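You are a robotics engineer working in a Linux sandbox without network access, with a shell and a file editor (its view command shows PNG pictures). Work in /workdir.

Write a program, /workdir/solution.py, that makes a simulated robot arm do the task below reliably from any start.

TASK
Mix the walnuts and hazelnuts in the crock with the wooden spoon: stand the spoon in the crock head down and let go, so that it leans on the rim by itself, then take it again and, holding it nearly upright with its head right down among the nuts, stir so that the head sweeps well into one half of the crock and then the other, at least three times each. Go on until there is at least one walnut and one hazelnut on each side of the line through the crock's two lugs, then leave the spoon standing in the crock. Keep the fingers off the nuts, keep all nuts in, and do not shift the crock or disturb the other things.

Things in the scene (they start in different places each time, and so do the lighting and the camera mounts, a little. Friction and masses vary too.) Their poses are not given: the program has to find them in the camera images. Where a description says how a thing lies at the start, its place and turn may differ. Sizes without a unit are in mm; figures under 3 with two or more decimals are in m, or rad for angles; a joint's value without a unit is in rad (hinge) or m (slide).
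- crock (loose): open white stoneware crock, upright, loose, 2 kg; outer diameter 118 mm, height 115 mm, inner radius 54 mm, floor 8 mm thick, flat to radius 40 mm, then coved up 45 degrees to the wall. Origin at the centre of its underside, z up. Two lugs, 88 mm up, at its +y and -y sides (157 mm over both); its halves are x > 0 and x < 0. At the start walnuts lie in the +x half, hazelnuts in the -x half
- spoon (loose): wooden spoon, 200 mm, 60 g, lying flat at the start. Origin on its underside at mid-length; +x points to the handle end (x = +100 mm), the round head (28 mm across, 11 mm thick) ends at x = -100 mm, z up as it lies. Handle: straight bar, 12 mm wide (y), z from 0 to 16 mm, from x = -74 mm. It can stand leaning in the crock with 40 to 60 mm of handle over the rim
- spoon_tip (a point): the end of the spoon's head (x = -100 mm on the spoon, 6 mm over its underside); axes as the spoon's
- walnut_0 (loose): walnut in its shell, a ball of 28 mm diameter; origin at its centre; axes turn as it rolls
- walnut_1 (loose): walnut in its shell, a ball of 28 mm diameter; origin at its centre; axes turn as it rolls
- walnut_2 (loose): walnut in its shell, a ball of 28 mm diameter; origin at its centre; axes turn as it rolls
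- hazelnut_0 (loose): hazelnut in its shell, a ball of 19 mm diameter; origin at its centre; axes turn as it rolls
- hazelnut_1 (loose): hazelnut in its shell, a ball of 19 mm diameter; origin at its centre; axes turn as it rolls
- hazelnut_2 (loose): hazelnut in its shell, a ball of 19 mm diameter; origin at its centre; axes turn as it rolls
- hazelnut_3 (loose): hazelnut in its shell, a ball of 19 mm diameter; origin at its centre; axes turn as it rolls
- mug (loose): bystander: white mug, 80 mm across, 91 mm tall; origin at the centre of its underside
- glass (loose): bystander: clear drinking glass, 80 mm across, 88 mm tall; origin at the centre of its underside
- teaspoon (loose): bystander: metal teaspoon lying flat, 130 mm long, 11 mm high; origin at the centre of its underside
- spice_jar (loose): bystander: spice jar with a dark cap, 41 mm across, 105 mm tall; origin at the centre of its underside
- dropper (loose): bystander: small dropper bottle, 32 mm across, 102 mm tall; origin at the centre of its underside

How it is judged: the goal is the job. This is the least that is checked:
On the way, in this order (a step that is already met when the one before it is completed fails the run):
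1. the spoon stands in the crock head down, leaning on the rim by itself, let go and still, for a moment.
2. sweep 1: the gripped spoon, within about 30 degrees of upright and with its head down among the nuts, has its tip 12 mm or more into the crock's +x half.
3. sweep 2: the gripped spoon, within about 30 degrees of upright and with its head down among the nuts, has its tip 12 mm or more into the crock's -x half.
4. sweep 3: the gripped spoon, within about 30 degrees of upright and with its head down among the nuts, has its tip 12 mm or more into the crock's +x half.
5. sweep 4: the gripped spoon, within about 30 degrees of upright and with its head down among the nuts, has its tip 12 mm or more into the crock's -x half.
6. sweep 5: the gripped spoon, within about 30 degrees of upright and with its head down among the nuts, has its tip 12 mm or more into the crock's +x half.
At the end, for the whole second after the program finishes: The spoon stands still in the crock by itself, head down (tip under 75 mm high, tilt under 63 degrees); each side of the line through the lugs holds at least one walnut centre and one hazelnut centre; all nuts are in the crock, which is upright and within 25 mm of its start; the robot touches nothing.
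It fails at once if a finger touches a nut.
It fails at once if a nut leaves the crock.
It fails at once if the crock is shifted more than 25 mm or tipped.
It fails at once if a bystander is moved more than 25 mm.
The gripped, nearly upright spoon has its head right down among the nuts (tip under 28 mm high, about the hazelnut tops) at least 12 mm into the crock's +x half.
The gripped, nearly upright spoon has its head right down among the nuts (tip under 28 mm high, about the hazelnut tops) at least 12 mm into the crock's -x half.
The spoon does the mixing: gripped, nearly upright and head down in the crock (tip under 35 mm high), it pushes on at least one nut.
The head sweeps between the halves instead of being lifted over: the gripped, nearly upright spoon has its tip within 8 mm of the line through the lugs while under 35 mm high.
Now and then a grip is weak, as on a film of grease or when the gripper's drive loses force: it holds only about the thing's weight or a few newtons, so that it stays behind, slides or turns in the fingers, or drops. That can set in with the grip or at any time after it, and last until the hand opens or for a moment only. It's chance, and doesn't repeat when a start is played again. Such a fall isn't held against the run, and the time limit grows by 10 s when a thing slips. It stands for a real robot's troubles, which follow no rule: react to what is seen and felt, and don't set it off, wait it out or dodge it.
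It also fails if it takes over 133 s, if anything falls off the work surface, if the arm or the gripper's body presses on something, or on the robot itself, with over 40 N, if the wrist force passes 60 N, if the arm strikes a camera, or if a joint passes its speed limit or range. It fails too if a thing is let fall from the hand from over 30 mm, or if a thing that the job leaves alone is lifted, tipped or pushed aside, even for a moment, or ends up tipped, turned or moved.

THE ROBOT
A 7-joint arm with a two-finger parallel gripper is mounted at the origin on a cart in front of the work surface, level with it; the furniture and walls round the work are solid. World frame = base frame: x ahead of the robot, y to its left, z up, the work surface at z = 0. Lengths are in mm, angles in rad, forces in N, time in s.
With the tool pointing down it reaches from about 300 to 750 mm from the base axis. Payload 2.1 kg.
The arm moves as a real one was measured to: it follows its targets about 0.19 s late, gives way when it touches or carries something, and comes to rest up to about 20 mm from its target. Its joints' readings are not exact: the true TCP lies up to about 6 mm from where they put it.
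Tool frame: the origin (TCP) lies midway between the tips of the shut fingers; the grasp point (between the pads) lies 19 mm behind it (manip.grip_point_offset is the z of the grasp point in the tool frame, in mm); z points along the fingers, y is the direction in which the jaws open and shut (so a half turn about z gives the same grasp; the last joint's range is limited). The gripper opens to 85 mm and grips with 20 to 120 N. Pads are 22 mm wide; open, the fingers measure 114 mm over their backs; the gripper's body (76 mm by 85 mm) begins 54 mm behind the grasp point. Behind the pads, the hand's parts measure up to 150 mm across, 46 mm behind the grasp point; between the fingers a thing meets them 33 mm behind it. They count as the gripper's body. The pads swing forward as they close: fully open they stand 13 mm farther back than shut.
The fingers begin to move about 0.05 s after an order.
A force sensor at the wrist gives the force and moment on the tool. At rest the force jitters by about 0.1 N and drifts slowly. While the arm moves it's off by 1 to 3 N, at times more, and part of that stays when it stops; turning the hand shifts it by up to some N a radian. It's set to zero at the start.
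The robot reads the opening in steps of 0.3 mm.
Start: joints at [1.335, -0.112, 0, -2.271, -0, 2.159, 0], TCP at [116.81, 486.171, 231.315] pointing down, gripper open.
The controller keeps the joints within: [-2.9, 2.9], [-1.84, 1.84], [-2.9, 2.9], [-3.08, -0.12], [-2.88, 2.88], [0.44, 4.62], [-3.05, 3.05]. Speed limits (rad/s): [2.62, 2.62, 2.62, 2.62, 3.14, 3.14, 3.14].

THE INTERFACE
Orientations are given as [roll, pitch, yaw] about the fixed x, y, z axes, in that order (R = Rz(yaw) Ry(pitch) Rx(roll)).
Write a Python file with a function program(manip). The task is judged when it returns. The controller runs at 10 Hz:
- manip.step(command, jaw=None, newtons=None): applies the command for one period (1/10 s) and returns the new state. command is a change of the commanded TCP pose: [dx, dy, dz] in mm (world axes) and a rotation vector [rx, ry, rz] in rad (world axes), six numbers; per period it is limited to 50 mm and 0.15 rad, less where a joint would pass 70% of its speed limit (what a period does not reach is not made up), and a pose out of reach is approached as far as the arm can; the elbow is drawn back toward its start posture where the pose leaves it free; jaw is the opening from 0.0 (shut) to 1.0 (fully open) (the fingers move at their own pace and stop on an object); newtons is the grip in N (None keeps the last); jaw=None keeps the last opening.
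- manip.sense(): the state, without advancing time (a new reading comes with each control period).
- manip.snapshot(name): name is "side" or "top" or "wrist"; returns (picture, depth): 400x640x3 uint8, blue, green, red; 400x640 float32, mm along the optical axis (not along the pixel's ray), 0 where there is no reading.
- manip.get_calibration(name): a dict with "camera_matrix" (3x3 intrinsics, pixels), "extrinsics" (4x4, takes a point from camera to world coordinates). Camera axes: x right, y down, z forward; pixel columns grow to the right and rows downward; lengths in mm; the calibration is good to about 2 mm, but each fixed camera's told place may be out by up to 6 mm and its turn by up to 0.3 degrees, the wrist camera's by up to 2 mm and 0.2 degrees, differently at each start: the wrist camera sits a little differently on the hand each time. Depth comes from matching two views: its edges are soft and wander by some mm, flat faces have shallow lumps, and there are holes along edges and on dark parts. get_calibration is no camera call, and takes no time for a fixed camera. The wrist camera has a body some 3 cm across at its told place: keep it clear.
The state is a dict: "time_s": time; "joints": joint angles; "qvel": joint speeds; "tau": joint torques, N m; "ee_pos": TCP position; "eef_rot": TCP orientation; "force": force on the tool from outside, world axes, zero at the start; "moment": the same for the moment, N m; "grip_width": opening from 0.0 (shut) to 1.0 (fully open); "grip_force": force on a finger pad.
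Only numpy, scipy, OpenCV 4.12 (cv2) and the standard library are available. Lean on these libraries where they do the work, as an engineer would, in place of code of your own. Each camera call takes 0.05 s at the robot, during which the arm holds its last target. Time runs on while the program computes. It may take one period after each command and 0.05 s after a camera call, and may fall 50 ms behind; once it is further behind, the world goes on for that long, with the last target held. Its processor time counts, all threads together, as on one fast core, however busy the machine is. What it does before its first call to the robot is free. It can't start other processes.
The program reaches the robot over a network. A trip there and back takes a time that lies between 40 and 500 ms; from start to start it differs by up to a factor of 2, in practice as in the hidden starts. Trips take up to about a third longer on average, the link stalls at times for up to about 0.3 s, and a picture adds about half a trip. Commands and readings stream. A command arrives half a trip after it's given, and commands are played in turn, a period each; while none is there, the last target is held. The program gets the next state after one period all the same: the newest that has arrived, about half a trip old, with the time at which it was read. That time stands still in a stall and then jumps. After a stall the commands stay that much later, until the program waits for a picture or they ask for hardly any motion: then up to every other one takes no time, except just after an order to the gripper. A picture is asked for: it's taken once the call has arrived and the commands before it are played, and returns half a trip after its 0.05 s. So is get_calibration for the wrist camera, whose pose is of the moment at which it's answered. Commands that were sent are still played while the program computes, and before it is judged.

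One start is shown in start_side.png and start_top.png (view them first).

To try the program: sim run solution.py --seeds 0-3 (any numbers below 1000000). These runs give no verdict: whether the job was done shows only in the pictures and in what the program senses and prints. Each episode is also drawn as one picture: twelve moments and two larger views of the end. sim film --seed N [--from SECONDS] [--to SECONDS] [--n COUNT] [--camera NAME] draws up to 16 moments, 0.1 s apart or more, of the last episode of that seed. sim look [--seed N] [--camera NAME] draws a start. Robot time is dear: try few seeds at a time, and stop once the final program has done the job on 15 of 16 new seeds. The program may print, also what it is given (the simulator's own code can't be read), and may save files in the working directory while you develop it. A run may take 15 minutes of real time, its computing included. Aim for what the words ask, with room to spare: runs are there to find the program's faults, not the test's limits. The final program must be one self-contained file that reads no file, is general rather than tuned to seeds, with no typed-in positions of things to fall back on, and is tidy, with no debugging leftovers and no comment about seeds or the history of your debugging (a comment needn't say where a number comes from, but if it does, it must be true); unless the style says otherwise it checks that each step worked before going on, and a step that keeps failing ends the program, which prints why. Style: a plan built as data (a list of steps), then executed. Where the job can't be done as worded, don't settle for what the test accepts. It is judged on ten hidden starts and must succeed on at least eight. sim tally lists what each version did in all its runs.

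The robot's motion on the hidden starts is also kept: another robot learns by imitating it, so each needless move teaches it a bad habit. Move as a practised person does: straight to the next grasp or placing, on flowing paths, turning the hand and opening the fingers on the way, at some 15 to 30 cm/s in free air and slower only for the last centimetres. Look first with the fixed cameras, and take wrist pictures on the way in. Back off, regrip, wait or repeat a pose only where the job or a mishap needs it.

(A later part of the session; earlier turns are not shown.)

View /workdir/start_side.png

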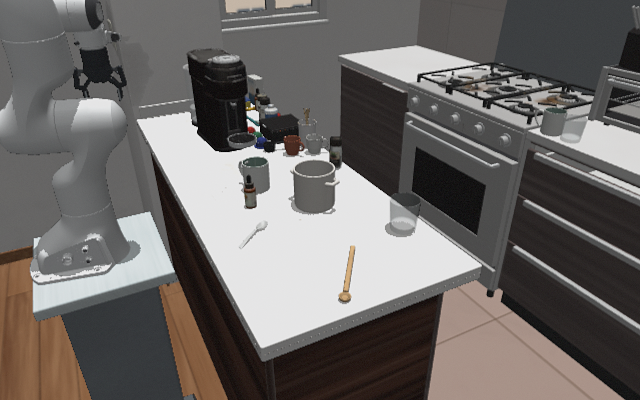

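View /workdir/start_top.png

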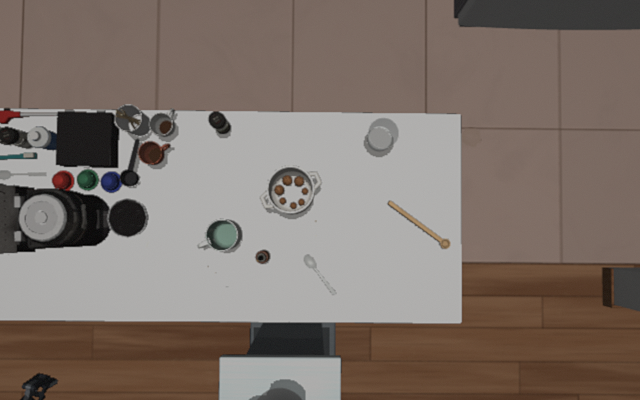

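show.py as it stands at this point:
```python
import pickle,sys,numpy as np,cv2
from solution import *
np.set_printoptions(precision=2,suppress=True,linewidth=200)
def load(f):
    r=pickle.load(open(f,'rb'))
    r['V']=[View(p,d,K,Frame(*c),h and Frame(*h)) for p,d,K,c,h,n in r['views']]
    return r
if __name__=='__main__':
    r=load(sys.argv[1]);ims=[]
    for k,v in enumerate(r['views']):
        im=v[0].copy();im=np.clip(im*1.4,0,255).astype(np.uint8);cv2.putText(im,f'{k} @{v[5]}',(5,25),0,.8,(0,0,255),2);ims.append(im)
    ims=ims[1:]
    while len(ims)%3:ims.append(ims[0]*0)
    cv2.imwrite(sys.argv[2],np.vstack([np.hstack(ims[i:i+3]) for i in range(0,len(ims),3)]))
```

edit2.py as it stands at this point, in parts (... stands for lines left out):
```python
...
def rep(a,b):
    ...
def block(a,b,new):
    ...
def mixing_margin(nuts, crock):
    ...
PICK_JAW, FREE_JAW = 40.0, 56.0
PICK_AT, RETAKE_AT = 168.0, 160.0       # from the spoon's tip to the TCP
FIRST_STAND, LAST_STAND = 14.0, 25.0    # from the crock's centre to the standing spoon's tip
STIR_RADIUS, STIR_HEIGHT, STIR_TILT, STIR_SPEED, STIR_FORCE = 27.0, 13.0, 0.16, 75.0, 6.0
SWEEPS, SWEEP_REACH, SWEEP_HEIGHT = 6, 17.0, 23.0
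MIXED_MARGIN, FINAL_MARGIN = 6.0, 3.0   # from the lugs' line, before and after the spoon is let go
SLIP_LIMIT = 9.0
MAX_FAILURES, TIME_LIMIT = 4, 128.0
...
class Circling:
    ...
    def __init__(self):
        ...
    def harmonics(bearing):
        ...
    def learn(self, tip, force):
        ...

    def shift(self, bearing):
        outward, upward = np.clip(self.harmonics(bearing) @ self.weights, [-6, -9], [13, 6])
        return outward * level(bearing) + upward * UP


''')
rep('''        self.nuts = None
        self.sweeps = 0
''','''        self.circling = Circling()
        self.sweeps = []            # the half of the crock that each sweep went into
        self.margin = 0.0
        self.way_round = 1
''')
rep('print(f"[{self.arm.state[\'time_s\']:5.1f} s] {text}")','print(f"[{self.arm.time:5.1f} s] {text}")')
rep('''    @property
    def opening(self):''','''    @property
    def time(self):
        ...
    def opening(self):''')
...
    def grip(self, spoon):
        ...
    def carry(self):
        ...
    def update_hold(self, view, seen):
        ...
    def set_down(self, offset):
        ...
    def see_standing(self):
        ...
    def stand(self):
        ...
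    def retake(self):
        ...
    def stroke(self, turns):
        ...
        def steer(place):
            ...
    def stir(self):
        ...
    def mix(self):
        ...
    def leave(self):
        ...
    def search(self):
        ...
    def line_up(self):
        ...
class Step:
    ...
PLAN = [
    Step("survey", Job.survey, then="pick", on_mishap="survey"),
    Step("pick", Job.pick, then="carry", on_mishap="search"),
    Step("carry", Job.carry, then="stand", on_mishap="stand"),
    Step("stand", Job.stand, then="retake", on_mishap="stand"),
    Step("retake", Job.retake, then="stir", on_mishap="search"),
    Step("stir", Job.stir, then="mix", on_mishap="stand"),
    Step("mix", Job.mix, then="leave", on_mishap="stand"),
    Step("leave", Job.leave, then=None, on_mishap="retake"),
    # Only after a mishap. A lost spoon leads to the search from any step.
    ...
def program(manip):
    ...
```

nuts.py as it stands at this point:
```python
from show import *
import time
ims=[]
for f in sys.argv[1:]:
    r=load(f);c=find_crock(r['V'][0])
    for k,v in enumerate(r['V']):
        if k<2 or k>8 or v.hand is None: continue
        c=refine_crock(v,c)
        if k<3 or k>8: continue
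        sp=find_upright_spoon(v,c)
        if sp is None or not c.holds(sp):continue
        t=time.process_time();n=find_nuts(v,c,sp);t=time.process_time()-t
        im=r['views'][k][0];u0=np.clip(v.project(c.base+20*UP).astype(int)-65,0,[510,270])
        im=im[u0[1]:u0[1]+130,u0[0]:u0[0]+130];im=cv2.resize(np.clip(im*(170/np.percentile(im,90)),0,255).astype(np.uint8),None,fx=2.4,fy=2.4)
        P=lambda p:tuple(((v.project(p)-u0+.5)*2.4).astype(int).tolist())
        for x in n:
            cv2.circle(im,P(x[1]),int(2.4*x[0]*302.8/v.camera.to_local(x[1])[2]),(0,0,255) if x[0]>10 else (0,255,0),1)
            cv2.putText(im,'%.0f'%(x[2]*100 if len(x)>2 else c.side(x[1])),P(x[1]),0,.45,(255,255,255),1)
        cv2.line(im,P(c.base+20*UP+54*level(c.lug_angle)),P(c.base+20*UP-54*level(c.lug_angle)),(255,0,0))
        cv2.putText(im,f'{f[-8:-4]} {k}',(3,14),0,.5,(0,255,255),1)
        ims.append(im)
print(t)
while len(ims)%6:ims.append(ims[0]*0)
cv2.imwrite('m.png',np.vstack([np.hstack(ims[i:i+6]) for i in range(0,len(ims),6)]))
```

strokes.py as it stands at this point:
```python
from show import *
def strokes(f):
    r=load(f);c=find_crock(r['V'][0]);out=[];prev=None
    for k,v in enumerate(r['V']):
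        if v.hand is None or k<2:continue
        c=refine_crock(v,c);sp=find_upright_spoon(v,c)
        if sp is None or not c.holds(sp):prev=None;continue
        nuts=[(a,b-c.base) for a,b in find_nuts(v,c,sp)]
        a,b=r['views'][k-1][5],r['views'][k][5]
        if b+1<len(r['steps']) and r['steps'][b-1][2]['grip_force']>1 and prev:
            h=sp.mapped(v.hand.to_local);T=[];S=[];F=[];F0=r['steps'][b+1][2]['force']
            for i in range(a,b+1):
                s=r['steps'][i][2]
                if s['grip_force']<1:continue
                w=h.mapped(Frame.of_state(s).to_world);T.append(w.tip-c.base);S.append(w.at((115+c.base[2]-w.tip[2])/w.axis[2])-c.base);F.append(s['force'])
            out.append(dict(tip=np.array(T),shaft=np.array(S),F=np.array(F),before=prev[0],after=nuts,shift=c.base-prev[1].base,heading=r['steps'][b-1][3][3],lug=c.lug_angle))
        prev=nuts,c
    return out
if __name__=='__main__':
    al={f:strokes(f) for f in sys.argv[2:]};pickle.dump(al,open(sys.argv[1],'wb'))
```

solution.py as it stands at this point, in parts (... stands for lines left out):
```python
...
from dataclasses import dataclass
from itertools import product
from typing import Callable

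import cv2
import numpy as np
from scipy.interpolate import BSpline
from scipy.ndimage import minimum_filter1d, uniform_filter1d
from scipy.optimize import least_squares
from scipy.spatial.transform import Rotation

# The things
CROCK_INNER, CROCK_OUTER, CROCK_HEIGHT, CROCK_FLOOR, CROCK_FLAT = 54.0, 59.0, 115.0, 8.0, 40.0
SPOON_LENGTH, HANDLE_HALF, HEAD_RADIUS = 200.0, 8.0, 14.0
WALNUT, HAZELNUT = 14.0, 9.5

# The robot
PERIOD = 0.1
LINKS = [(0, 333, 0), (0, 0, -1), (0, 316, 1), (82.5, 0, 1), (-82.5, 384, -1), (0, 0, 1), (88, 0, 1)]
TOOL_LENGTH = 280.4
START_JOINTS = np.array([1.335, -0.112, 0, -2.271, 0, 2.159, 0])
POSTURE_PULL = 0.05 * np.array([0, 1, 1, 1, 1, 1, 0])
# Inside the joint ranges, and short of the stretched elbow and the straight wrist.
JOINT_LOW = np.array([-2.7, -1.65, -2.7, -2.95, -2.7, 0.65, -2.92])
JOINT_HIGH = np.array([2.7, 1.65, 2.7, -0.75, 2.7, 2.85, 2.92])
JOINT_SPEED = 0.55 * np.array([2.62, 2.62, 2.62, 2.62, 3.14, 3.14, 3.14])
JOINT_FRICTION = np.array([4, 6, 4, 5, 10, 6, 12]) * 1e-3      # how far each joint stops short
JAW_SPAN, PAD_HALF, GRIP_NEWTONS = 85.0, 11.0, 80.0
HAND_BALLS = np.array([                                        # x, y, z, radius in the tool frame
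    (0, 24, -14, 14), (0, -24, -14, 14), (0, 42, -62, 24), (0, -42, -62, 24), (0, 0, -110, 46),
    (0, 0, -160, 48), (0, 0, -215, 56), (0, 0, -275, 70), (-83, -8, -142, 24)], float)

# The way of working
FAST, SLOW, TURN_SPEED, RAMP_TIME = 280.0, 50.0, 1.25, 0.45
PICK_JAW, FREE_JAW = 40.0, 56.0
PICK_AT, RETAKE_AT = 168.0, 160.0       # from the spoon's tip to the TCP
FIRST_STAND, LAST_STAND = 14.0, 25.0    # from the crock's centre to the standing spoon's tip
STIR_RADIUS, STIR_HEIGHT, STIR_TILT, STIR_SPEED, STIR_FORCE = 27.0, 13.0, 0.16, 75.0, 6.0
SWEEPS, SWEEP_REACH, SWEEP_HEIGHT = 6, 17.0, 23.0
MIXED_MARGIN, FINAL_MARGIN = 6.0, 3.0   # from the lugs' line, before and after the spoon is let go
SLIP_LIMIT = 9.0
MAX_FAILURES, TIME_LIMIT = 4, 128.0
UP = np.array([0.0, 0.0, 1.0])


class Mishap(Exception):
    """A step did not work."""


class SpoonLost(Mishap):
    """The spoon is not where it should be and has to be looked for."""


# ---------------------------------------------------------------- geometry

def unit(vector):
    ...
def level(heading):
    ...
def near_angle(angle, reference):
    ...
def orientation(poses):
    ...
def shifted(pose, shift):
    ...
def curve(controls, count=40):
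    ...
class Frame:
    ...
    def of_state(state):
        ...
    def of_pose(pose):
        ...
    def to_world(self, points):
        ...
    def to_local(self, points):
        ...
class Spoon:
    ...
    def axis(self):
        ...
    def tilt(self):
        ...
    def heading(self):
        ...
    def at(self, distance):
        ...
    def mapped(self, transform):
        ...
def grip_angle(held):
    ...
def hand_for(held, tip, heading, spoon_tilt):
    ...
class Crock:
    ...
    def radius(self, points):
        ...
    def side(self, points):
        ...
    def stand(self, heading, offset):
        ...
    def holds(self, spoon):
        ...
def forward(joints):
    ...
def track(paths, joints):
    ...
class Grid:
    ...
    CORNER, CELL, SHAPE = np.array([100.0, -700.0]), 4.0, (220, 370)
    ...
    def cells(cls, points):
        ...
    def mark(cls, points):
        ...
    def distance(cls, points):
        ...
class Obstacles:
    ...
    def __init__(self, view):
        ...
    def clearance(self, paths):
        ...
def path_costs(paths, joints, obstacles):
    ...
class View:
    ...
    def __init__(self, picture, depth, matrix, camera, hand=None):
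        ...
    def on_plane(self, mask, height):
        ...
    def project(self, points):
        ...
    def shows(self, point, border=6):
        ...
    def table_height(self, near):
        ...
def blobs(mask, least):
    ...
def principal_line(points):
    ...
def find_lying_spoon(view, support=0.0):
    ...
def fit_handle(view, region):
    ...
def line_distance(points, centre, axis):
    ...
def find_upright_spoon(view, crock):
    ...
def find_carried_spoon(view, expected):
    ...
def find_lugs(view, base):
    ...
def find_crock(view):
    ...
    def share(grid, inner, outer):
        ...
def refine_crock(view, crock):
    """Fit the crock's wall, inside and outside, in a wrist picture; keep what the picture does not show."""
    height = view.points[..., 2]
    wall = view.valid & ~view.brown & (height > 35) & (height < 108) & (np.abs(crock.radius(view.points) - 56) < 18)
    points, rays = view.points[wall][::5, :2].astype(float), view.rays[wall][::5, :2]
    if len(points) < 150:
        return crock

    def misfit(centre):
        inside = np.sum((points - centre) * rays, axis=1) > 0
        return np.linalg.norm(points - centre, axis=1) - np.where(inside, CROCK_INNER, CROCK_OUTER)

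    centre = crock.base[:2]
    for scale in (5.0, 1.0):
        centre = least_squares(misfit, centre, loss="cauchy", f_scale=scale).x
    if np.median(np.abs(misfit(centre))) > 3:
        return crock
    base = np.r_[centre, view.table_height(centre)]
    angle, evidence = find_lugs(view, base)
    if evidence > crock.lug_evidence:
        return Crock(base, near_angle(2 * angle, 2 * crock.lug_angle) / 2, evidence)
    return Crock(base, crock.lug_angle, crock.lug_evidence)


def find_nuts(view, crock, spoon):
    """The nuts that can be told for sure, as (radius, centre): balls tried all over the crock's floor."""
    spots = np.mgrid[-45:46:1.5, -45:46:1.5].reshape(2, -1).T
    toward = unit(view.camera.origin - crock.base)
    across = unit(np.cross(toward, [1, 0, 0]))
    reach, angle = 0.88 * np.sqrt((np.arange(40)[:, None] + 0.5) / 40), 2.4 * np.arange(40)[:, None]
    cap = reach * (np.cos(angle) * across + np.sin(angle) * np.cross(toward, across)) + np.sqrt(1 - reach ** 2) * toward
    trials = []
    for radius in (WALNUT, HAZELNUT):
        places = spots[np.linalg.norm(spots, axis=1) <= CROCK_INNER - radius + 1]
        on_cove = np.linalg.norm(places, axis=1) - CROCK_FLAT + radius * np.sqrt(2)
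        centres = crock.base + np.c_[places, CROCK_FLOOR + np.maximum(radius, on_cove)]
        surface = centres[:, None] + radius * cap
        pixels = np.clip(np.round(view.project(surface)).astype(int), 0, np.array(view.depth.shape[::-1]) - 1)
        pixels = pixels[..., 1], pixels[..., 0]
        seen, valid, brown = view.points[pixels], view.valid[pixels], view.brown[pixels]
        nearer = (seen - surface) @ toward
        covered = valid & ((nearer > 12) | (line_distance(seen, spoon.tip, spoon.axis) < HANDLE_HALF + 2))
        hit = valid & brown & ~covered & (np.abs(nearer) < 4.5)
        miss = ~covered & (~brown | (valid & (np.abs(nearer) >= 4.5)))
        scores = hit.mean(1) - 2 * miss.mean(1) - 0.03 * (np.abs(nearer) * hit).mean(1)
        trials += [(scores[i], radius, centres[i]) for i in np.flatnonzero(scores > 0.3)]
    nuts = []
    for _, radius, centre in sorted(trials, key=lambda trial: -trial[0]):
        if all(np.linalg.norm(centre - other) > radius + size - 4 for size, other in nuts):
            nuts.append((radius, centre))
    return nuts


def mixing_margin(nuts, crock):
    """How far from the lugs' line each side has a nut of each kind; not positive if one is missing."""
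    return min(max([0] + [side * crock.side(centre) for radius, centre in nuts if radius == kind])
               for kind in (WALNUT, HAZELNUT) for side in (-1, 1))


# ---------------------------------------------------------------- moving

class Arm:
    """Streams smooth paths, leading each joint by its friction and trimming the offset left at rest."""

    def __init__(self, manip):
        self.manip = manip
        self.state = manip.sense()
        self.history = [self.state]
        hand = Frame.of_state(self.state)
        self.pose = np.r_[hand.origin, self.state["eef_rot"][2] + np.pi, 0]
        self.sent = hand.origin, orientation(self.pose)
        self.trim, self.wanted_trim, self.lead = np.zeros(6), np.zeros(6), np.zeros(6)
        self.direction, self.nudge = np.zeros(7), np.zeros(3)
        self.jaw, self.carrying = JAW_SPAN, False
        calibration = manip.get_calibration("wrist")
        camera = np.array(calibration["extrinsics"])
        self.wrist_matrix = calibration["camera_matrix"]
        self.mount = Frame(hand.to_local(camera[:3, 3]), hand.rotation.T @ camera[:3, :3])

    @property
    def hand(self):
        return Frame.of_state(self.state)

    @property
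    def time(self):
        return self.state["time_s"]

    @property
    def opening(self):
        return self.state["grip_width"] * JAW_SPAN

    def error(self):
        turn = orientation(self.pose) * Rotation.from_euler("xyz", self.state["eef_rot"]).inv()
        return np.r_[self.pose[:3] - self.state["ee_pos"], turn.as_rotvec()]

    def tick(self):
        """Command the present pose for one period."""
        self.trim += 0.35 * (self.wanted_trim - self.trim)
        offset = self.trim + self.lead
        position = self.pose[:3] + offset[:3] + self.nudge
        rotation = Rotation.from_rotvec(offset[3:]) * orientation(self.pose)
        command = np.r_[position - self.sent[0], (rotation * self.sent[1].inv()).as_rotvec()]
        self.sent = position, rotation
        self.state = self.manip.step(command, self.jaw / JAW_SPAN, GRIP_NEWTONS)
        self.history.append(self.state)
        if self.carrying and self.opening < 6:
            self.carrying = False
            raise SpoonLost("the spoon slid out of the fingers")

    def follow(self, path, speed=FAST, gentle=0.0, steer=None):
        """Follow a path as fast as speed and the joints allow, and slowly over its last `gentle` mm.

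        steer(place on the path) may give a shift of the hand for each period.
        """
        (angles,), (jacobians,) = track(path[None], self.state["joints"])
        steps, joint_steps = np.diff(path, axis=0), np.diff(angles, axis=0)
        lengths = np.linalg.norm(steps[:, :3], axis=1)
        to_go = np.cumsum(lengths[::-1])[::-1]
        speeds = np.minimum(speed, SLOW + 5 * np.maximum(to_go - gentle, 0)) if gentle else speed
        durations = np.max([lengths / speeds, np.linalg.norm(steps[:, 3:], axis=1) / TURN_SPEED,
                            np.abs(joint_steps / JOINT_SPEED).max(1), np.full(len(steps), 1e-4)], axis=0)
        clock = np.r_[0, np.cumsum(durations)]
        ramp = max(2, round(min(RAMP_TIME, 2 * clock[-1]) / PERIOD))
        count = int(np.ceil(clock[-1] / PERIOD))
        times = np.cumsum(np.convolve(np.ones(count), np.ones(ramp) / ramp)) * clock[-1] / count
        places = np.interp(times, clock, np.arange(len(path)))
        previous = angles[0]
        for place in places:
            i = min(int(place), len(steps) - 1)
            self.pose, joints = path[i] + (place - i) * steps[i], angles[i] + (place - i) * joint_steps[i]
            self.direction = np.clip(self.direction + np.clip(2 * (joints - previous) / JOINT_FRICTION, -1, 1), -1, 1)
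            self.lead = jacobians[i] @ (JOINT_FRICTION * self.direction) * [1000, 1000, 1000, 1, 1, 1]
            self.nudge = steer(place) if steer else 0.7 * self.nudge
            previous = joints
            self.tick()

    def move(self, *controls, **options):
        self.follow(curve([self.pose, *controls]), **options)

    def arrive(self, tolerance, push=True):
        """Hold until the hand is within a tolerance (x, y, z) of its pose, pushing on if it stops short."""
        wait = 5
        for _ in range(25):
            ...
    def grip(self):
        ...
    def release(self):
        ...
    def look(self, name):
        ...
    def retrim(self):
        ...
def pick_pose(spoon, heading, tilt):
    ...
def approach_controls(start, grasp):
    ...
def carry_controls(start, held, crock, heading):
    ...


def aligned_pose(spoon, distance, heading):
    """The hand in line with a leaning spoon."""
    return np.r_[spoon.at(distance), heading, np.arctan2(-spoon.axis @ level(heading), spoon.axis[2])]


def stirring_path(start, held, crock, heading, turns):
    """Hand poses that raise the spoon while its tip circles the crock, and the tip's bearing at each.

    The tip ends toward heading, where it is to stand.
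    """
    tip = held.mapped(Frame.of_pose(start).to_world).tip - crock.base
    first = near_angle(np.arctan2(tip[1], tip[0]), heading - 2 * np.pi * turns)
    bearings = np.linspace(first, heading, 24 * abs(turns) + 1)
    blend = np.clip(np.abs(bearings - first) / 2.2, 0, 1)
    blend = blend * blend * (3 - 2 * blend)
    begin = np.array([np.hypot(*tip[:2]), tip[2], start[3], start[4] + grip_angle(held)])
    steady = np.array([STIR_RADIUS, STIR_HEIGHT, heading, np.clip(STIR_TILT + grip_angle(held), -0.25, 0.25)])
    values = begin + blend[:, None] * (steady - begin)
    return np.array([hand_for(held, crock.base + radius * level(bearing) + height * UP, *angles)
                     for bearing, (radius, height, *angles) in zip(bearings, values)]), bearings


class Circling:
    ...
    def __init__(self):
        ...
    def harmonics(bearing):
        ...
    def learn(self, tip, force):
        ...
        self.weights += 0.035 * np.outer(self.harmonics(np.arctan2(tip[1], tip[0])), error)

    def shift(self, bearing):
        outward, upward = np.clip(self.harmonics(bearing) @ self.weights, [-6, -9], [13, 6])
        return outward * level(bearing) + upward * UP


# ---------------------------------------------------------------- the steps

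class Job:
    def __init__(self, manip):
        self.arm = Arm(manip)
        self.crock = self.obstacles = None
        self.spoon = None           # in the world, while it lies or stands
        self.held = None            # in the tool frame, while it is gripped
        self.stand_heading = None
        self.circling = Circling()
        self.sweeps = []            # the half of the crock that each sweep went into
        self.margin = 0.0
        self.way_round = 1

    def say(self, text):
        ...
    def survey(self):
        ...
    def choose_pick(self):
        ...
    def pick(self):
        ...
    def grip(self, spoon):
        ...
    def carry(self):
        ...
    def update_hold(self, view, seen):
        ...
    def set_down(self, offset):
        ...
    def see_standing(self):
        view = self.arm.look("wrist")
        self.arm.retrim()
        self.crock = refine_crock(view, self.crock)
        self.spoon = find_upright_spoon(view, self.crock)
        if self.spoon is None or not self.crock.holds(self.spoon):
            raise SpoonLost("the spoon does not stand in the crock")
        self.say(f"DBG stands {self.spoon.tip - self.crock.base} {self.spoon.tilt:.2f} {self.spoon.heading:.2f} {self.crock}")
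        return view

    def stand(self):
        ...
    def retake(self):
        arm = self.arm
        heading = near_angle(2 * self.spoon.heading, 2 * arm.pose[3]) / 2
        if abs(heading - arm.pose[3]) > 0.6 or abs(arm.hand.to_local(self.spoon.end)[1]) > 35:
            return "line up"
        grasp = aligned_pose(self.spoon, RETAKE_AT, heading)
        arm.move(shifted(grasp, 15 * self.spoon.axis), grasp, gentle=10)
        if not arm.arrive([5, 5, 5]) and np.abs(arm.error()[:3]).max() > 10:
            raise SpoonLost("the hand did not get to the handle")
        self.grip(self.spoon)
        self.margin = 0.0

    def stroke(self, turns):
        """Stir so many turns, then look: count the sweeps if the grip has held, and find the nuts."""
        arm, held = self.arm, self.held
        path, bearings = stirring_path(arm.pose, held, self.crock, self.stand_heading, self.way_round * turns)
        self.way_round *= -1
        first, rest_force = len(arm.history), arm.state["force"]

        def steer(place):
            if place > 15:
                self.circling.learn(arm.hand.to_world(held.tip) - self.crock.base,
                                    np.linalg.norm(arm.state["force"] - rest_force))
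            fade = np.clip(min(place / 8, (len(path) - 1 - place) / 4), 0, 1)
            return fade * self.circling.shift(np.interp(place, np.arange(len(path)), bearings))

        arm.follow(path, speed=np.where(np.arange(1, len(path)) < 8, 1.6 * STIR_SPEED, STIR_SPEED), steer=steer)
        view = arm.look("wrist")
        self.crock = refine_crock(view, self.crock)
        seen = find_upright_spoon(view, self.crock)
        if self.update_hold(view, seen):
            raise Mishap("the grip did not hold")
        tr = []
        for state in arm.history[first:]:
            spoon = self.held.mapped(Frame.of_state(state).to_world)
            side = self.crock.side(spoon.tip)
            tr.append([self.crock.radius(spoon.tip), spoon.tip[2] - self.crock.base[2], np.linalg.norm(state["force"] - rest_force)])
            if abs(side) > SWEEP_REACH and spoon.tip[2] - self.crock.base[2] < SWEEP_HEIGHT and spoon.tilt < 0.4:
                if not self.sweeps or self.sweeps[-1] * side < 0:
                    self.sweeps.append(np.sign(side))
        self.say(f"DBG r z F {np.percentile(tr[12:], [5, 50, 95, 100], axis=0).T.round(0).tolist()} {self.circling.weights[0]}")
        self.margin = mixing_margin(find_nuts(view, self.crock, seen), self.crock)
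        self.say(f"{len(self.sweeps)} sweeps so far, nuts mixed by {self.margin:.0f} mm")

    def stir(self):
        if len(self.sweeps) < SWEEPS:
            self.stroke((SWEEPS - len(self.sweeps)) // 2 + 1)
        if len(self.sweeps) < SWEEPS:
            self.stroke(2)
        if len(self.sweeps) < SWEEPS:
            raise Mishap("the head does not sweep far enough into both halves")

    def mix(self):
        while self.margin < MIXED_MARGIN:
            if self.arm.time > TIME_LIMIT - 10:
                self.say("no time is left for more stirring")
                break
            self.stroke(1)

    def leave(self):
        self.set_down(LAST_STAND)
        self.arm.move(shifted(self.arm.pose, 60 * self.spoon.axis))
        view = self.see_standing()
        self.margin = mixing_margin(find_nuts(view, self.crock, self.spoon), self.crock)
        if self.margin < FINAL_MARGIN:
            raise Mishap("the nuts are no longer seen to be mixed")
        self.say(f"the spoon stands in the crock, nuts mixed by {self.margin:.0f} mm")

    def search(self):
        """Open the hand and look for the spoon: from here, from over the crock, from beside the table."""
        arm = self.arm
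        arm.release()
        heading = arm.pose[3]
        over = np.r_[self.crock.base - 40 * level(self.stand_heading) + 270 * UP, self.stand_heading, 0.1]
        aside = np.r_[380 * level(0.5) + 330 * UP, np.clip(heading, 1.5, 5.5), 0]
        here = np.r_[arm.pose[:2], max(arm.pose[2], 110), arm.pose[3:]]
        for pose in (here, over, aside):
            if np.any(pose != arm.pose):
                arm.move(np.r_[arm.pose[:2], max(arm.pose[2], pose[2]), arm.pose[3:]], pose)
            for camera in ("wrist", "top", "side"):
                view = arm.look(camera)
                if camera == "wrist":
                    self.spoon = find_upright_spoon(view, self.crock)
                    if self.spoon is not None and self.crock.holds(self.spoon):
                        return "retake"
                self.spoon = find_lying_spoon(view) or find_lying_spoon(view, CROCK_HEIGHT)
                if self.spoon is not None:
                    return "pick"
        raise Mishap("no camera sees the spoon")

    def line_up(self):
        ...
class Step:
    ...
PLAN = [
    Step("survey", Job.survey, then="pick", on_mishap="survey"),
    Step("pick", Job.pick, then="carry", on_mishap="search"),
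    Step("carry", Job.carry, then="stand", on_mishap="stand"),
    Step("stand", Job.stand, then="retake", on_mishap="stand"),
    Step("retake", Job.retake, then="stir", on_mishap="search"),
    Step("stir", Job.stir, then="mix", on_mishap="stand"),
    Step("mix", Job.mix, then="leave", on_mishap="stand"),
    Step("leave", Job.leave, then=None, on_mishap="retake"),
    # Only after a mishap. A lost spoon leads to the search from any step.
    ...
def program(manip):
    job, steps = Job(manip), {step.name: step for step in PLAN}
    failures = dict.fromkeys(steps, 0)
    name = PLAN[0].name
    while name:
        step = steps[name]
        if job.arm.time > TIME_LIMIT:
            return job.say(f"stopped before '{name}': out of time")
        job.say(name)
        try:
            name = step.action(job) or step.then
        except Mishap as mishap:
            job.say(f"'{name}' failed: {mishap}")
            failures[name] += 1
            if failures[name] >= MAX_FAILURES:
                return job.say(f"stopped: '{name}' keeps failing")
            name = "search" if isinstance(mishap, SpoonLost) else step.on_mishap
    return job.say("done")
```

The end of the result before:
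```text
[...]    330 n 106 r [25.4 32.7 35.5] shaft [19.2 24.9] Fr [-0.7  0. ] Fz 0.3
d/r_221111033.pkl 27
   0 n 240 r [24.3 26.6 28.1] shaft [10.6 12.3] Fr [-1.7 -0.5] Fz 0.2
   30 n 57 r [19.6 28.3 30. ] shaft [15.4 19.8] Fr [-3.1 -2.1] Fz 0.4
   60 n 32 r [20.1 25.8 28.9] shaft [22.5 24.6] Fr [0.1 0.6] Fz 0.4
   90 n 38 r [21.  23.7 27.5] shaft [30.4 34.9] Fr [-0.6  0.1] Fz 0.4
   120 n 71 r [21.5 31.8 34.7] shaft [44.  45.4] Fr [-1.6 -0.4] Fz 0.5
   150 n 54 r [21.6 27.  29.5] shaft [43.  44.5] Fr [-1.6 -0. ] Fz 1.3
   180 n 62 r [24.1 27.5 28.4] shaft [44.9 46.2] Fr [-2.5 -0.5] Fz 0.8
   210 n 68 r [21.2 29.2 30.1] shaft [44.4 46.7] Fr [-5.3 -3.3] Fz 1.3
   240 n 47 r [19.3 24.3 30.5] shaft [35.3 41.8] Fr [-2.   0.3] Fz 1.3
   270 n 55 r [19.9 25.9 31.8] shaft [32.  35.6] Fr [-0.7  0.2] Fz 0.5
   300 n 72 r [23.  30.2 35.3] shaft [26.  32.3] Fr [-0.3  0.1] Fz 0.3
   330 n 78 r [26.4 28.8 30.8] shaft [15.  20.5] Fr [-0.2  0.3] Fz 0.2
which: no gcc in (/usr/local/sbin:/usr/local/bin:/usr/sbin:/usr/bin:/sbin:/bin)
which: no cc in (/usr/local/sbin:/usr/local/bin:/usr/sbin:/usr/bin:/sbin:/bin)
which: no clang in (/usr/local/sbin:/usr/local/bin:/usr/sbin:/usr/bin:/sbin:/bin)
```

```bash
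cd /workdir; cat > model.py <<'E'
import numpy as np,pickle
R=np.array([14.]*3+[9.5]*4)
GAP=(2*np.sqrt(R[:,None]*R))*(1-np.eye(7))
def push(nuts,tips,coast=0.,it=3):
    # complex; nuts (n,7) tips (steps,n); real axis = heading
    nuts=nuts.copy();jam=np.zeros(len(nuts));v=0*nuts
    for t in tips:
        old=nuts.copy();nuts=nuts+coast*v
        r=abs(nuts);nuts*=1-np.clip(r-(40-.414*R),0,.8)/r
        for k in range(it):
            d=nuts-t[:,None];d=d-1j*np.clip(d.imag,-7,7);a=abs(d)+1e-6
            o=np.maximum(R+5.5-a,0);nuts+=d/a*o
            d=nuts[:,:,None]-nuts[:,None];a=abs(d)+1e-6
            nuts+=(d*(np.maximum(GAP-a,0)/a)).sum(2)*.6
            r=abs(nuts);w=np.maximum(r-(53-R),0);nuts*=1-w/r
        jam+=(w*(o>0)).sum(1);v=nuts-old
    return nuts,jam
def resample(z,step=2.):
    s=np.r_[0,np.cumsum(abs(np.diff(z)))];u=np.linspace(0,s[-1],int(s[-1]/step)+2);return np.interp(u,s,z.real)+1j*np.interp(u,s,z.imag)
def fill(obs,rng,n):
    out=[]
    for _ in range(n):
        p=[];known=[(r,z) for r,z in obs]
        for r,c in ((14,3),(9.5,4)):
            have=[z for q,z in obs if q==r][:c]
            while len(have)<c:
                for k in range(200):
                    z=rng.uniform(-36,10)+1j*rng.normal(0,8)
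                    if abs(z)<38 and all(abs(z-w)>r+q-3 for q,w in known):break
                have.append(z);known.append((r,z))
            p+=have
        out.append(p)
    return np.array(out)
if __name__=='__main__':
  import sys
  al=pickle.load(open(sys.argv[1],'rb'));rng=np.random.default_rng(0)
  for coast in (0,.5,.8,.9):
    E=[];B=[]
    for S in al.values():
      for s in S:
        if len(s['tip'])>45:continue
        f=lambda p:(p[...,0]+1j*p[...,1])*np.exp(-1j*s['heading'])
        b=[(r,f(p)) for r,p in s['before']];a=[(r,f(p)) for r,p in s['after']]
        n0=fill(b,rng,6);t=resample(f(s['tip']));n,j=push(n0,np.tile(t[:,None],(1,6)),coast)
        for r,z in a:E+=list(abs(n[:,R==r]-z).min(1));B+=list(abs(n0[:,R==r]-z).min(1))
    print(coast,np.percentile(E,[25,50,75]),np.percentile(B,[25,50,75]))
E
python3 model.py s1.pkl
cat > t8.py <<'E'
from model import *
rng=np.random.default_rng(0);N=300
def start():
    lug=rng.uniform(0,2*np.pi,N);a=np.radians([-55,0,55,115,158,202,245])
    return 32*np.exp(1j*(a+lug[:,None]+rng.normal(0,.05,(N,7)))),lug
def margin(n,lug,vis=True):
    s=(n*np.exp(-1j*lug[:,None])).real
    if vis:s=s*~(((abs(n.imag)<9)&(n.real<20))|(n.real<-30))
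    return np.min([s[:,:3].max(1),-s[:,:3].min(1),s[:,3:].max(1),-s[:,3:].min(1)],0)
def noisy(t):
    t=resample(t);k=len(t)//25+2;e=rng.normal(0,2.5,(k,N))+1j*rng.normal(0,2.5,(k,N));u=np.linspace(0,k-1.001,len(t));i=u.astype(int);f=(u-i)[:,None]
    return t[:,None]+e[i]*(1-f)+e[i+1]*f
def circ(r,n):return np.r_[25,r*np.exp(1j*np.linspace(.3*np.sign(n),2*np.pi*n-.3*np.sign(n),100)),25]
for r in (20,27,31,35,38):
    n,lug=start();n,j=push(n,noisy(circ(r,3)),.6);o=[(margin(n,lug)>6).mean(),j.mean()/3];done=margin(n,lug)>6;cum=[]
    for k in range(6):
        n,j=push(n,noisy(circ(r,1)),.6);done|=margin(n,lug)>6;cum.append(done.mean())
    print(r,np.round(o,2),np.round(cum,2))
E
python3 t8.py
```

```text
0 [ 7.90985816 14.09195297 24.68249219] [19.97005997 34.84274598 45.09988914]
0.5 [ 7.00148221 12.36212259 23.12540978] [20.01375852 35.14612354 45.04160255]
0.8 [ 7.22262474 12.1274056  22.8892989 ] [20.19192848 35.13464101 45.12482687]
0.9 [ 5.78589044 10.9263601  20.30285503] [19.55760722 33.71004392 44.88962721]
20 [ 0.2  64.74] [0.34 0.48 0.59 0.69 0.75 0.8 ]
27 [1.0000e-01 1.7375e+02] [0.18 0.23 0.3  0.33 0.36 0.4 ]
31 [6.0000e-02 1.2779e+02] [0.11 0.15 0.17 0.2  0.23 0.27]
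35 [4.000e-02 9.235e+01] [0.08 0.15 0.18 0.2  0.22 0.24]
38 [ 0.16 60.74] [0.24 0.3  0.36 0.41 0.45 0.51]
```

```bash
cd /workdir; cat > t9.py <<'E'
exec(open('t8.py').read().split('for r in (20')[0])
import time
from scipy.ndimage import uniform_filter1d
HOME=22;RR=36
def loop(a,d,n=64):
    z=np.r_[HOME,RR*np.exp(1j*np.radians(np.linspace(a,a+d,12))),HOME]
    s=np.r_[0,np.cumsum(abs(np.diff(z))+1e-6)];u=np.linspace(0,s[-1],n);z=np.interp(u,s,z)
    z=uniform_filter1d(z.real,7,mode='nearest')+1j*uniform_filter1d(z.imag,7,mode='nearest');return z,s[-1]
C=[(s*a,s*d) for s in (1,-1) for a in range(30,181,30) for d in (-150,-100,-50,0,50,100,150,200,250,300) if 25<=a+d<=335 and (d>=0 or a<180)]
P=np.array([loop(*c)[0] for c in C]);LEN=np.array([loop(*c)[1] for c in C]);print(len(C))
def plan(n,lug,K=6):
    vis=~(((abs(n.imag)<9)&(n.real<20))|(n.real<-30))
    obs=[(r,z+rng.normal(0,1)+1j*rng.normal(0,1)) for r,z,v in zip(R,n,vis) if v]
    n0=fill(obs,rng,K);e=rng.normal(0,3,K)+1j*rng.normal(0,3,K)
    t=(P[:,None]+e[None,:,None]).reshape(-1,P.shape[1]).T
    m,j=push(np.tile(n0,(len(C),1)).astype(np.complex64),t.astype(np.complex64),.6,2)
    sc=np.clip(margin(m,np.full(len(m),lug)),-10,14)-JW*j
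    return np.argmax(sc.reshape(-1,K).mean(1)-LEN*.01)
def step(n,t,c=.85):
    t=resample(t);k=len(t)//25+2;e=rng.normal(0,3,k)+1j*rng.normal(0,3,k);t=t+np.interp(np.linspace(0,k-1,len(t)),np.arange(k),e)
    a,j=push(n[None],t[:,None],c);return a[0],j[0]
N=50
for JW in (.03,.1):
  n,lug=start();n,j=push(n,noisy(circ(36,3)),.85);cnt=[];J=[];Ls=[];t=time.process_time()
  for i in range(N):
    x=n[i];k=0
    while margin(x[None],lug[i:i+1])[0]<6 and k<10:
        c=plan(x,lug[i]);x,j=step(x,P[c]);k+=1;J.append(j);Ls.append(LEN[c])
    cnt.append(k)
  print(JW,np.bincount(cnt),np.mean(J),np.mean(Ls),(time.process_time()-t)/sum(cnt))
N=300
n,lug=start();n,j=push(n,noisy(circ(36,3)),.85);done=margin(n,lug)>6;cum=[]
for k in range(8):
    n,j=push(n,P[rng.integers(len(P),size=N)].T,.7);done|=margin(n,lug)>6;cum.append(done.mean())
print('random',np.round(cum,2),j.mean())
E
OMP_NUM_THREADS=1 python3 t9.py
```

```text
70
0.03 [ 4 30 13  1  1  0  0  0  1] 13.926986536238795 138.73260794142502 0.0937818223802817
0.1 [ 3 29 11  4  0  2  0  1] 11.710355773738012 127.44211203162847 0.09290274751250001
random [0.37 0.49 0.61 0.72 0.82 0.84 0.89 0.92] 35.08986129714564
```

```bash
cd /workdir; cat > ed.py <<'E'
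s=open('solution.py').read()
def rep(a,b):
    global s
    assert s.count(a)==1,(a,s.count(a))
    s=s.replace(a,b)
def block(a,b,new):
    global s
    i=s.index(a);j=s.index(b,i) if b else len(s)
    s=s[:i]+new+s[j:]
def save():open('solution.py','w').write(s)
E
cat > edit3.py <<'E'
from ed import *
rep('from scipy.ndimage import minimum_filter1d, uniform_filter1d','from scipy.ndimage import uniform_filter1d')
rep('WALNUT, HAZELNUT = 14.0, 9.5\n','WALNUT, HAZELNUT = 14.0, 9.5\nNUT_RADII = np.array([WALNUT] * 3 + [HAZELNUT] * 4)\n')
rep('LAST_STAND = 14.0, 25.0','LAST_STAND = 14.0, 22.0')
rep('STIR_RADIUS, STIR_HEIGHT, STIR_TILT, STIR_SPEED, STIR_FORCE = 27.0, 13.0, 0.16, 75.0, 6.0','''STIR_RADIUS = 35.0                      # near the wall: on a small circle nuts wedge outside the head
STIR_HEIGHT, STIR_SPEED = 14.0, 90.0''')
rep('MAX_FAILURES, TIME_LIMIT = 4, 128.0','MAX_FAILURES, TIME_LIMIT, CROCK_SHIFT_LIMIT = 4, 128.0, 18.0')
rep('''class SpoonLost(Mishap):''','''class GiveUp(Exception):
    """The job cannot be finished."""


class SpoonLost(Mishap):''')
block('def find_nuts','# ---------------------------------------------------------------- moving','''def find_nuts(view, crock, spoon):
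    """Try balls all over the crock's floor against the picture's colour and depth."""
    spots = np.mgrid[-45:46:1.5, -45:46:1.5].reshape(2, -1).T
    toward = unit(view.camera.origin - crock.base)
    across = unit(np.cross(toward, [1, 0, 0]))
    reach, angle = 0.88 * np.sqrt((np.arange(40)[:, None] + 0.5) / 40), 2.4 * np.arange(40)[:, None]
    cap = reach * (np.cos(angle) * across + np.sin(angle) * np.cross(toward, across)) + np.sqrt(1 - reach ** 2) * toward
    trials, nuts = [], Nuts([], {})
    for radius in (WALNUT, HAZELNUT):
        places = spots[np.linalg.norm(spots, axis=1) <= CROCK_INNER - radius + 1]
        on_cove = np.linalg.norm(places, axis=1) - CROCK_FLAT + radius * np.sqrt(2)
        centres = crock.base + np.c_[places, CROCK_FLOOR + np.maximum(radius, on_cove)]
        surface = centres[:, None] + radius * cap
        pixels = np.clip(np.round(view.project(surface)).astype(int), 0, np.array(view.depth.shape[::-1]) - 1)
        pixels = pixels[..., 1], pixels[..., 0]
        seen, valid = view.points[pixels], view.valid[pixels]
        nearer = (seen - surface) @ toward
        in_sight = valid & (nearer < 12) & (line_distance(seen, spoon.tip, spoon.axis) > HANDLE_HALF + 2)
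        hit = in_sight & view.brown[pixels] & (np.abs(nearer) < 4.5)
        misses = (in_sight & ~hit).mean(1)
        scores = hit.mean(1) - 2 * misses - 0.03 * (np.abs(nearer) * hit).mean(1)
        places = places @ [1, 1j]
        trials += [(scores[i], radius, places[i]) for i in np.flatnonzero(scores > 0.3)]
        nuts.unrefuted[radius] = places[misses <= max(0.15, np.percentile(misses, 10))]
    for _, radius, place in sorted(trials, key=lambda trial: -trial[0]):
        if all(abs(place - other) > radius + size - 4 for size, other in nuts.seen):
            nuts.seen.append((radius, place))
    return nuts


# ---------------------------------------------------------------- mixing
# Places on the crock's floor are complex numbers, counted from its centre.

@dataclass
class Nuts:
    seen: list          # (radius, place) of each nut that is told for sure
    unrefuted: dict     # for each radius, the places where the picture allows such a nut

    def margin(self, crock):
        radii, places = np.array(self.seen, complex).reshape(-1, 2).T
        return mixing_margin(places, radii.real, crock.lug_angle)

    def guess(self, random):
        """Places for all the nuts, in the order of NUT_RADII, with the hidden ones drawn by lot."""
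        placed = list(self.seen)
        for radius in (WALNUT, HAZELNUT):
            for _ in range(np.sum(NUT_RADII == radius) - sum(size == radius for size, _ in self.seen)):
                options = self.unrefuted[radius]
                overlap = sum((np.maximum(radius + size - 2 - np.abs(options - place), 0) for size, place in placed),
                              2 * random.random(len(options)))
                placed.append((radius, options[overlap.argmin()]))
        return np.concatenate([[place for size, place in placed if size == radius][:np.sum(NUT_RADII == radius)]
                               for radius in (WALNUT, HAZELNUT)])


def mixing_margin(places, radii, lug_angle):
    """How far from the lugs' line both sides have a nut of each kind; zero if one is missing."""
    side = (places * np.exp(-1j * lug_angle)).imag
    return np.min([np.max(sign * side[..., radii == kind], axis=-1, initial=0)
                   for kind in (WALNUT, HAZELNUT) for sign in (-1, 1)], axis=0)


def tip_route(first, last, count):
    """From the standing place (on the real axis) to the wall, along it between two bearings, and back."""
    corners = np.r_[LAST_STAND, STIR_RADIUS * np.exp(1j * np.linspace(first, last, count)), LAST_STAND]
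    covered = np.r_[0, np.cumsum(np.abs(np.diff(corners)) + 1e-6)]
    route = np.interp(np.linspace(0, covered[-1], count), covered, corners)
    window = 2 * round(8 * count / covered[-1]) + 1
    return uniform_filter1d(route, window, mode="nearest")


def push_nuts(places, routes):
    """Where the spoon's head leaves the nuts, and how much it wedges them, for rows of places and routes."""
    radii = NUT_RADII.astype(np.float32)
    gaps = 2 * np.sqrt(radii[:, None] * radii) * (1 - np.eye(len(radii), dtype=np.float32))
    places = places.astype(np.complex64)
    rolling, wedging = np.zeros_like(places), np.zeros(len(places))
    for tips in routes.astype(np.complex64).T:
        before, places = places, places + 0.7 * rolling
        distance = np.abs(places) + 1e-6
        places *= 1 - np.clip(distance - (CROCK_FLAT - 0.41 * radii), 0, 0.8) / distance    # down the cove
        for _ in range(2):
            off_head = places - tips[:, None]
            off_head.imag -= np.clip(off_head.imag, -7, 7)
            pushed = np.maximum((radii + 5.5) / (np.abs(off_head) + 1e-6) - 1, 0)
            places += off_head * pushed
            apart = places[:, :, None] - places[:, None]
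            places += 0.6 * (apart * np.maximum(gaps / (np.abs(apart) + 1e-6) - 1, 0)).sum(2)
            distance = np.abs(places) + 1e-6
            in_wall = np.maximum(distance + radii + 1 - CROCK_INNER, 0)
            places *= 1 - in_wall / distance
        rolling = places - before
        wedging += (in_wall * (pushed > 0)).sum(1)
    return places, wedging


def best_route(nuts, crock, heading, random):
    """The short stroke most likely to leave the nuts mixed, and in sight, without wedging them."""
    arcs = [way * np.radians([first, first + span]) for way in (1, -1) for first in range(30, 181, 30)
            for span in range(-150, 301, 50) if 25 <= first + span <= 335]
    routes = np.array([tip_route(*arc, 56) for arc in arcs])
    for tries, keep in ((4, 10), (20, 1)):
        places = np.array([nuts.guess(random) for _ in range(tries)]) * np.exp(-1j * heading)
        astray = random.normal(0, 3, (tries, 2)) @ [1, 1j]
        after, wedging = push_nuts(np.tile(places, (len(routes), 1)),
                                   (routes[:, None] + astray[:, None]).reshape(-1, routes.shape[1]))
        hidden = ((np.abs(after.imag) < 10) & (after.real < LAST_STAND)) | (after.real < -30)
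        margin = mixing_margin(np.where(hidden, 0, after), NUT_RADII, crock.lug_angle - heading)
        scores = (np.minimum(margin, 14) - 0.05 * wedging).reshape(-1, tries).mean(1)
        routes = routes[np.argsort(0.01 * np.abs(np.diff(routes)).sum(1) - scores)[:keep]]
    return routes[0]


''')
rep('''    def follow(self, path, speed=FAST, gentle=0.0, steer=None):
        """Follow a path as fast as speed and the joints allow, and slowly over its last `gentle` mm.

        steer(place on the path) may give a shift of the hand for each period.
''','''    def follow(self, path, gentle=0.0, pace=1e-4, steer=None):
        """Follow a path briskly, as the joints allow, and slowly over its last `gentle` mm.

        pace is the least time for each of its pieces; steer(place on the path) may give a shift of the hand.
''')
rep('np.minimum(speed, SLOW + 5 * np.maximum(to_go - gentle, 0)) if gentle else speed','np.minimum(FAST, SLOW + 5 * np.maximum(to_go - gentle, 0)) if gentle else FAST')
rep('np.full(len(steps), 1e-4)]','np.full(len(steps), pace)]')
block('def stirring_path','# ---------------------------------------------------------------- the steps','''def stirring_path(start, held, crock, heading, route):
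    """Hand poses that take the tip along a route, with the handle kept well inside the rim.

    Over the first centimetres they blend in from the way the spoon is held at the start.
    """
    places = route * np.exp(1j * heading)
    values = np.array([(place.real, place.imag, STIR_HEIGHT, heading, 0.03 + ahead / 190)
                       for place, ahead in zip(places, route.real)])
    tip = held.mapped(Frame.of_pose(start).to_world).tip - crock.base
    blend = np.clip(1 - np.r_[0, np.cumsum(np.abs(np.diff(route)))] / 30, 0, 1)
    values += np.outer(blend, np.r_[tip, start[3], start[4] + grip_angle(held)] - values[0])
    return np.array([hand_for(held, crock.base + value[:3], *value[3:]) for value in values])


class Circling:
    """Learns, by bearing, the shift of the hand that keeps the tip on its circle despite the soft wrist."""

    def __init__(self):
        self.weights = np.zeros((5, 2))         # harmonics of the outward and the upward shift
        self.weights[0, 0] = 2.0

    @staticmethod
    def harmonics(bearing):
        return np.array([1, np.cos(bearing), np.sin(bearing), np.cos(2 * bearing), np.sin(2 * bearing)])

    def learn(self, tip):
        """Take in where the tip is, counted from the crock's base."""
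        error = np.clip([STIR_RADIUS - np.hypot(*tip[:2]), STIR_HEIGHT - tip[2]], -6, 6)
        self.weights += 0.03 * np.outer(self.harmonics(np.arctan2(tip[1], tip[0])), error)

    def shift(self, place):
        bearing, share = np.angle(place), min(abs(place) / STIR_RADIUS, 1) ** 2
        shift = self.harmonics(bearing) @ self.weights * share + self.weights[0] * [0, 1 - share]
        outward, upward = np.clip(shift, -7, 7)
        return outward * level(bearing) + upward * UP


''')
rep('''        self.margin = 0.0
        self.way_round = 1
''','''        self.nuts = None
        self.crock_start = None
        self.random = np.random.default_rng(0)
''')
rep('''        self.say(f"DBG stands {self.spoon.tip - self.crock.base} {self.spoon.tilt:.2f} {self.spoon.heading:.2f} {self.crock}")
        return view
''','''        self.say(f"DBG stands {self.spoon.tip - self.crock.base} {self.spoon.tilt:.2f} {self.spoon.heading:.2f} {self.crock}")
        self.nuts = find_nuts(view, self.crock, self.spoon)
''')
block('''        self.grip(self.spoon)
        self.margin''','    def search','''        self.grip(self.spoon)
        if abs(heading - self.stand_heading) > 0.5:
            centre = self.crock.base + STIR_HEIGHT * UP
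            arm.move(*[hand_for(self.held, centre, turned, 0) for turned in np.linspace(heading, self.stand_heading, 6)])

    def stroke(self, route, circling=False):
        """Stir along a route, then look: count the sweeps if the grip has held, and find the nuts."""
        arm, held = self.arm, self.held
        path = stirring_path(arm.pose, held, self.crock, self.stand_heading, route)
        places, lengths = route * np.exp(1j * self.stand_heading), np.abs(np.diff(route))
        covered = np.r_[0, np.cumsum(lengths)]
        first, rest_force = len(arm.history), arm.state["force"]

        def steer(index):
            done = np.interp(index, np.arange(len(path)), covered)
            if circling and done > 110 and np.linalg.norm(arm.state["force"] - rest_force) < 3.5:
                self.circling.learn(arm.hand.to_world(held.tip) - self.crock.base)
            return min(done / 30, 1) * self.circling.shift(np.interp(done, covered, places))

        arm.follow(path, pace=lengths / STIR_SPEED + 1e-4, steer=steer)
        view = arm.look("wrist")
        self.crock = refine_crock(view, self.crock)
        seen = find_upright_spoon(view, self.crock)
        if self.update_hold(view, seen):
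            raise Mishap("the grip did not hold")
        self.count_sweeps(arm.history[first:])
        self.nuts = find_nuts(view, self.crock, seen)
        self.say(f"{len(self.sweeps)} sweeps so far, nuts mixed by {self.nuts.margin(self.crock):.0f} mm")

    def count_sweeps(self, states):
        for state in states:
            spoon = self.held.mapped(Frame.of_state(state).to_world)
            side = self.crock.side(spoon.tip)
            well_in = abs(side) > SWEEP_REACH and spoon.tip[2] - self.crock.base[2] < SWEEP_HEIGHT and spoon.tilt < 0.4
            if well_in and (not self.sweeps or self.sweeps[-1] * side < 0):
                self.sweeps.append(np.sign(side))

    def stir(self):
        for _ in range(2):
            turns = (SWEEPS - len(self.sweeps) + 1) // 2
            if turns > 0:
                self.stroke(tip_route(0.45, 2 * np.pi * turns - 0.45, 40 * turns), circling=True)
        if len(self.sweeps) < SWEEPS:
            raise Mishap("the head does not sweep far enough into both halves")

    def reason_to_stop(self):
        if self.arm.time > TIME_LIMIT - 10:
            return "no time is left for more stirring"
        if self.crock.radius(self.crock_start) > CROCK_SHIFT_LIMIT:
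            return "the crock is being dragged along"
        return None

    def mix(self):
        while self.nuts.margin(self.crock) < MIXED_MARGIN and not self.reason_to_stop():
            self.stroke(best_route(self.nuts, self.crock, self.stand_heading, self.random))

    def leave(self):
        self.set_down(LAST_STAND)
        self.arm.move(shifted(self.arm.pose, 60 * self.spoon.axis))
        self.see_standing()
        margin = self.nuts.margin(self.crock)
        if margin < FINAL_MARGIN and self.reason_to_stop():
            raise GiveUp(f"the nuts are not seen to be mixed, and {self.reason_to_stop()}")
        if margin < FINAL_MARGIN:
            raise Mishap("the nuts are no longer seen to be mixed")
        self.say(f"the spoon stands in the crock, nuts mixed by {margin:.0f} mm")

''')
rep('''        self.nuts = find_nuts(view, self.crock, self.spoon)
''','''        self.nuts = find_nuts(view, self.crock, self.spoon)
        if self.crock_start is None:
            self.crock_start = self.crock.base
''')
rep('''                    if self.spoon is not None and self.crock.holds(self.spoon):
                        return "retake"''','''                    if self.spoon is not None and self.crock.holds(self.spoon):
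                        return "line up"''')
rep('''        except Mishap as mishap:''','''        except GiveUp as reason:
            return job.say(f"stopped: {reason}")
        except Mishap as mishap:''')
rep('if evidence > crock.lug_evidence:\n        return Crock(base, near_angle(2 * angle, 2 * crock.lug_angle) / 2, evidence)','if evidence > 0.6 * crock.lug_evidence + 50:\n        return Crock(base, near_angle(2 * angle, 2 * crock.lug_angle) / 2, max(evidence, crock.lug_evidence))')
save()
E
python3 edit3.py
sed -i 's/n=find_nuts(v,c,sp);/n=[(a,c.base+[b.real,b.imag,8+a]) for a,b in find_nuts(v,c,sp).seen];/' nuts.py
sed -i 's/nuts=\[(a,b-c.base) for a,b in find_nuts(v,c,sp)\]/nuts=[(a,np.array([b.real,b.imag,0])) for a,b in find_nuts(v,c,sp).seen]/' strokes.py
cat > t10.py <<'E'
from show import *
import glob,time
for f in sorted(glob.glob('d/r_*')):
    r=load(f);c=find_crock(r['V'][0]);v=r['V'][2];print(f,'top lug %.2f'%c.lug_angle)
    local=v.hand.to_local(v.points);reg=(abs(local[...,1])<25)&(np.linalg.norm(local,axis=-1)<210)&(v.points[...,2]>60)
    ce,ax,seen=fit_handle(v,reg);ax=ax*np.sign((v.hand.origin-ce)@ax);al=(seen-v.hand.origin)@ax
    print('  carried',np.percentile(al,[.3,99,99.5,99.9]),len(al))
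    o=[]
    for v in r['V'][2:9]:
        c=refine_crock(v,c);a,e=find_lugs(v,c.base);o.append((round(a,2),e))
    print('  ',[(float(a),b) for a,b in o])
sp=find_upright_spoon(v,c);n=find_nuts(v,c,sp);t=time.process_time();print(best_route(n,c,1.,np.random.default_rng(0))[::8],time.process_time()-t)
E
python3 t10.py
```

```text
d/r_220597286.pkl top lug -0.80
  carried [-172.65   33.13   33.55   33.81] 5238
   [(-0.74, 455), (-0.75, 720), (-0.75, 725), (-0.75, 749), (-0.75, 790), (-0.76, 759), (-0.72, 571)]
d/r_220602379.pkl top lug -1.47
  carried [-133.43   21.57   22.69   27.14] 6462
   [(-1.34, 134), (-1.46, 882), (-1.44, 701), (-1.44, 710), (-1.43, 705), (-1.43, 814), (-1.45, 596)]
d/r_220925879.pkl top lug -0.39
  carried [-160.43   30.     31.06   33.53] 6412
   [(-0.43, 447), (-0.44, 961), (-0.41, 1079), (-0.41, 741)]
d/r_221075989.pkl top lug -0.54
  carried [-168.7    33.99   34.46   35.14] 5548
   [(-0.52, 783), (-0.54, 898), (-0.51, 1176), (-0.55, 1069), (-0.54, 1187), (-0.56, 948), (-0.55, 1173)]
d/r_221109835.pkl top lug -0.53
  carried [-175.25   27.44   28.19   30.55] 6186
   [(-0.5, 345), (-0.53, 867), (-0.49, 844), (-0.58, 667), (-0.58, 835), (-0.59, 808), (-0.59, 790)]
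d/r_221111033.pkl top lug 1.20
  carried [-172.9    27.29   28.48   30.08] 5856
   [(1.16, 303), (1.19, 889), (1.2, 963), (1.1, 1023), (1.11, 995), (1.07, 999), (1.07, 986)]
[ 19.83 +0.j     1.71 +0.j   -18.58 +0.j   -33.75 +4.53j -26.69+21.85j -10.59+19.63j   6.79 +9.16j] 0.22392815999999982
```

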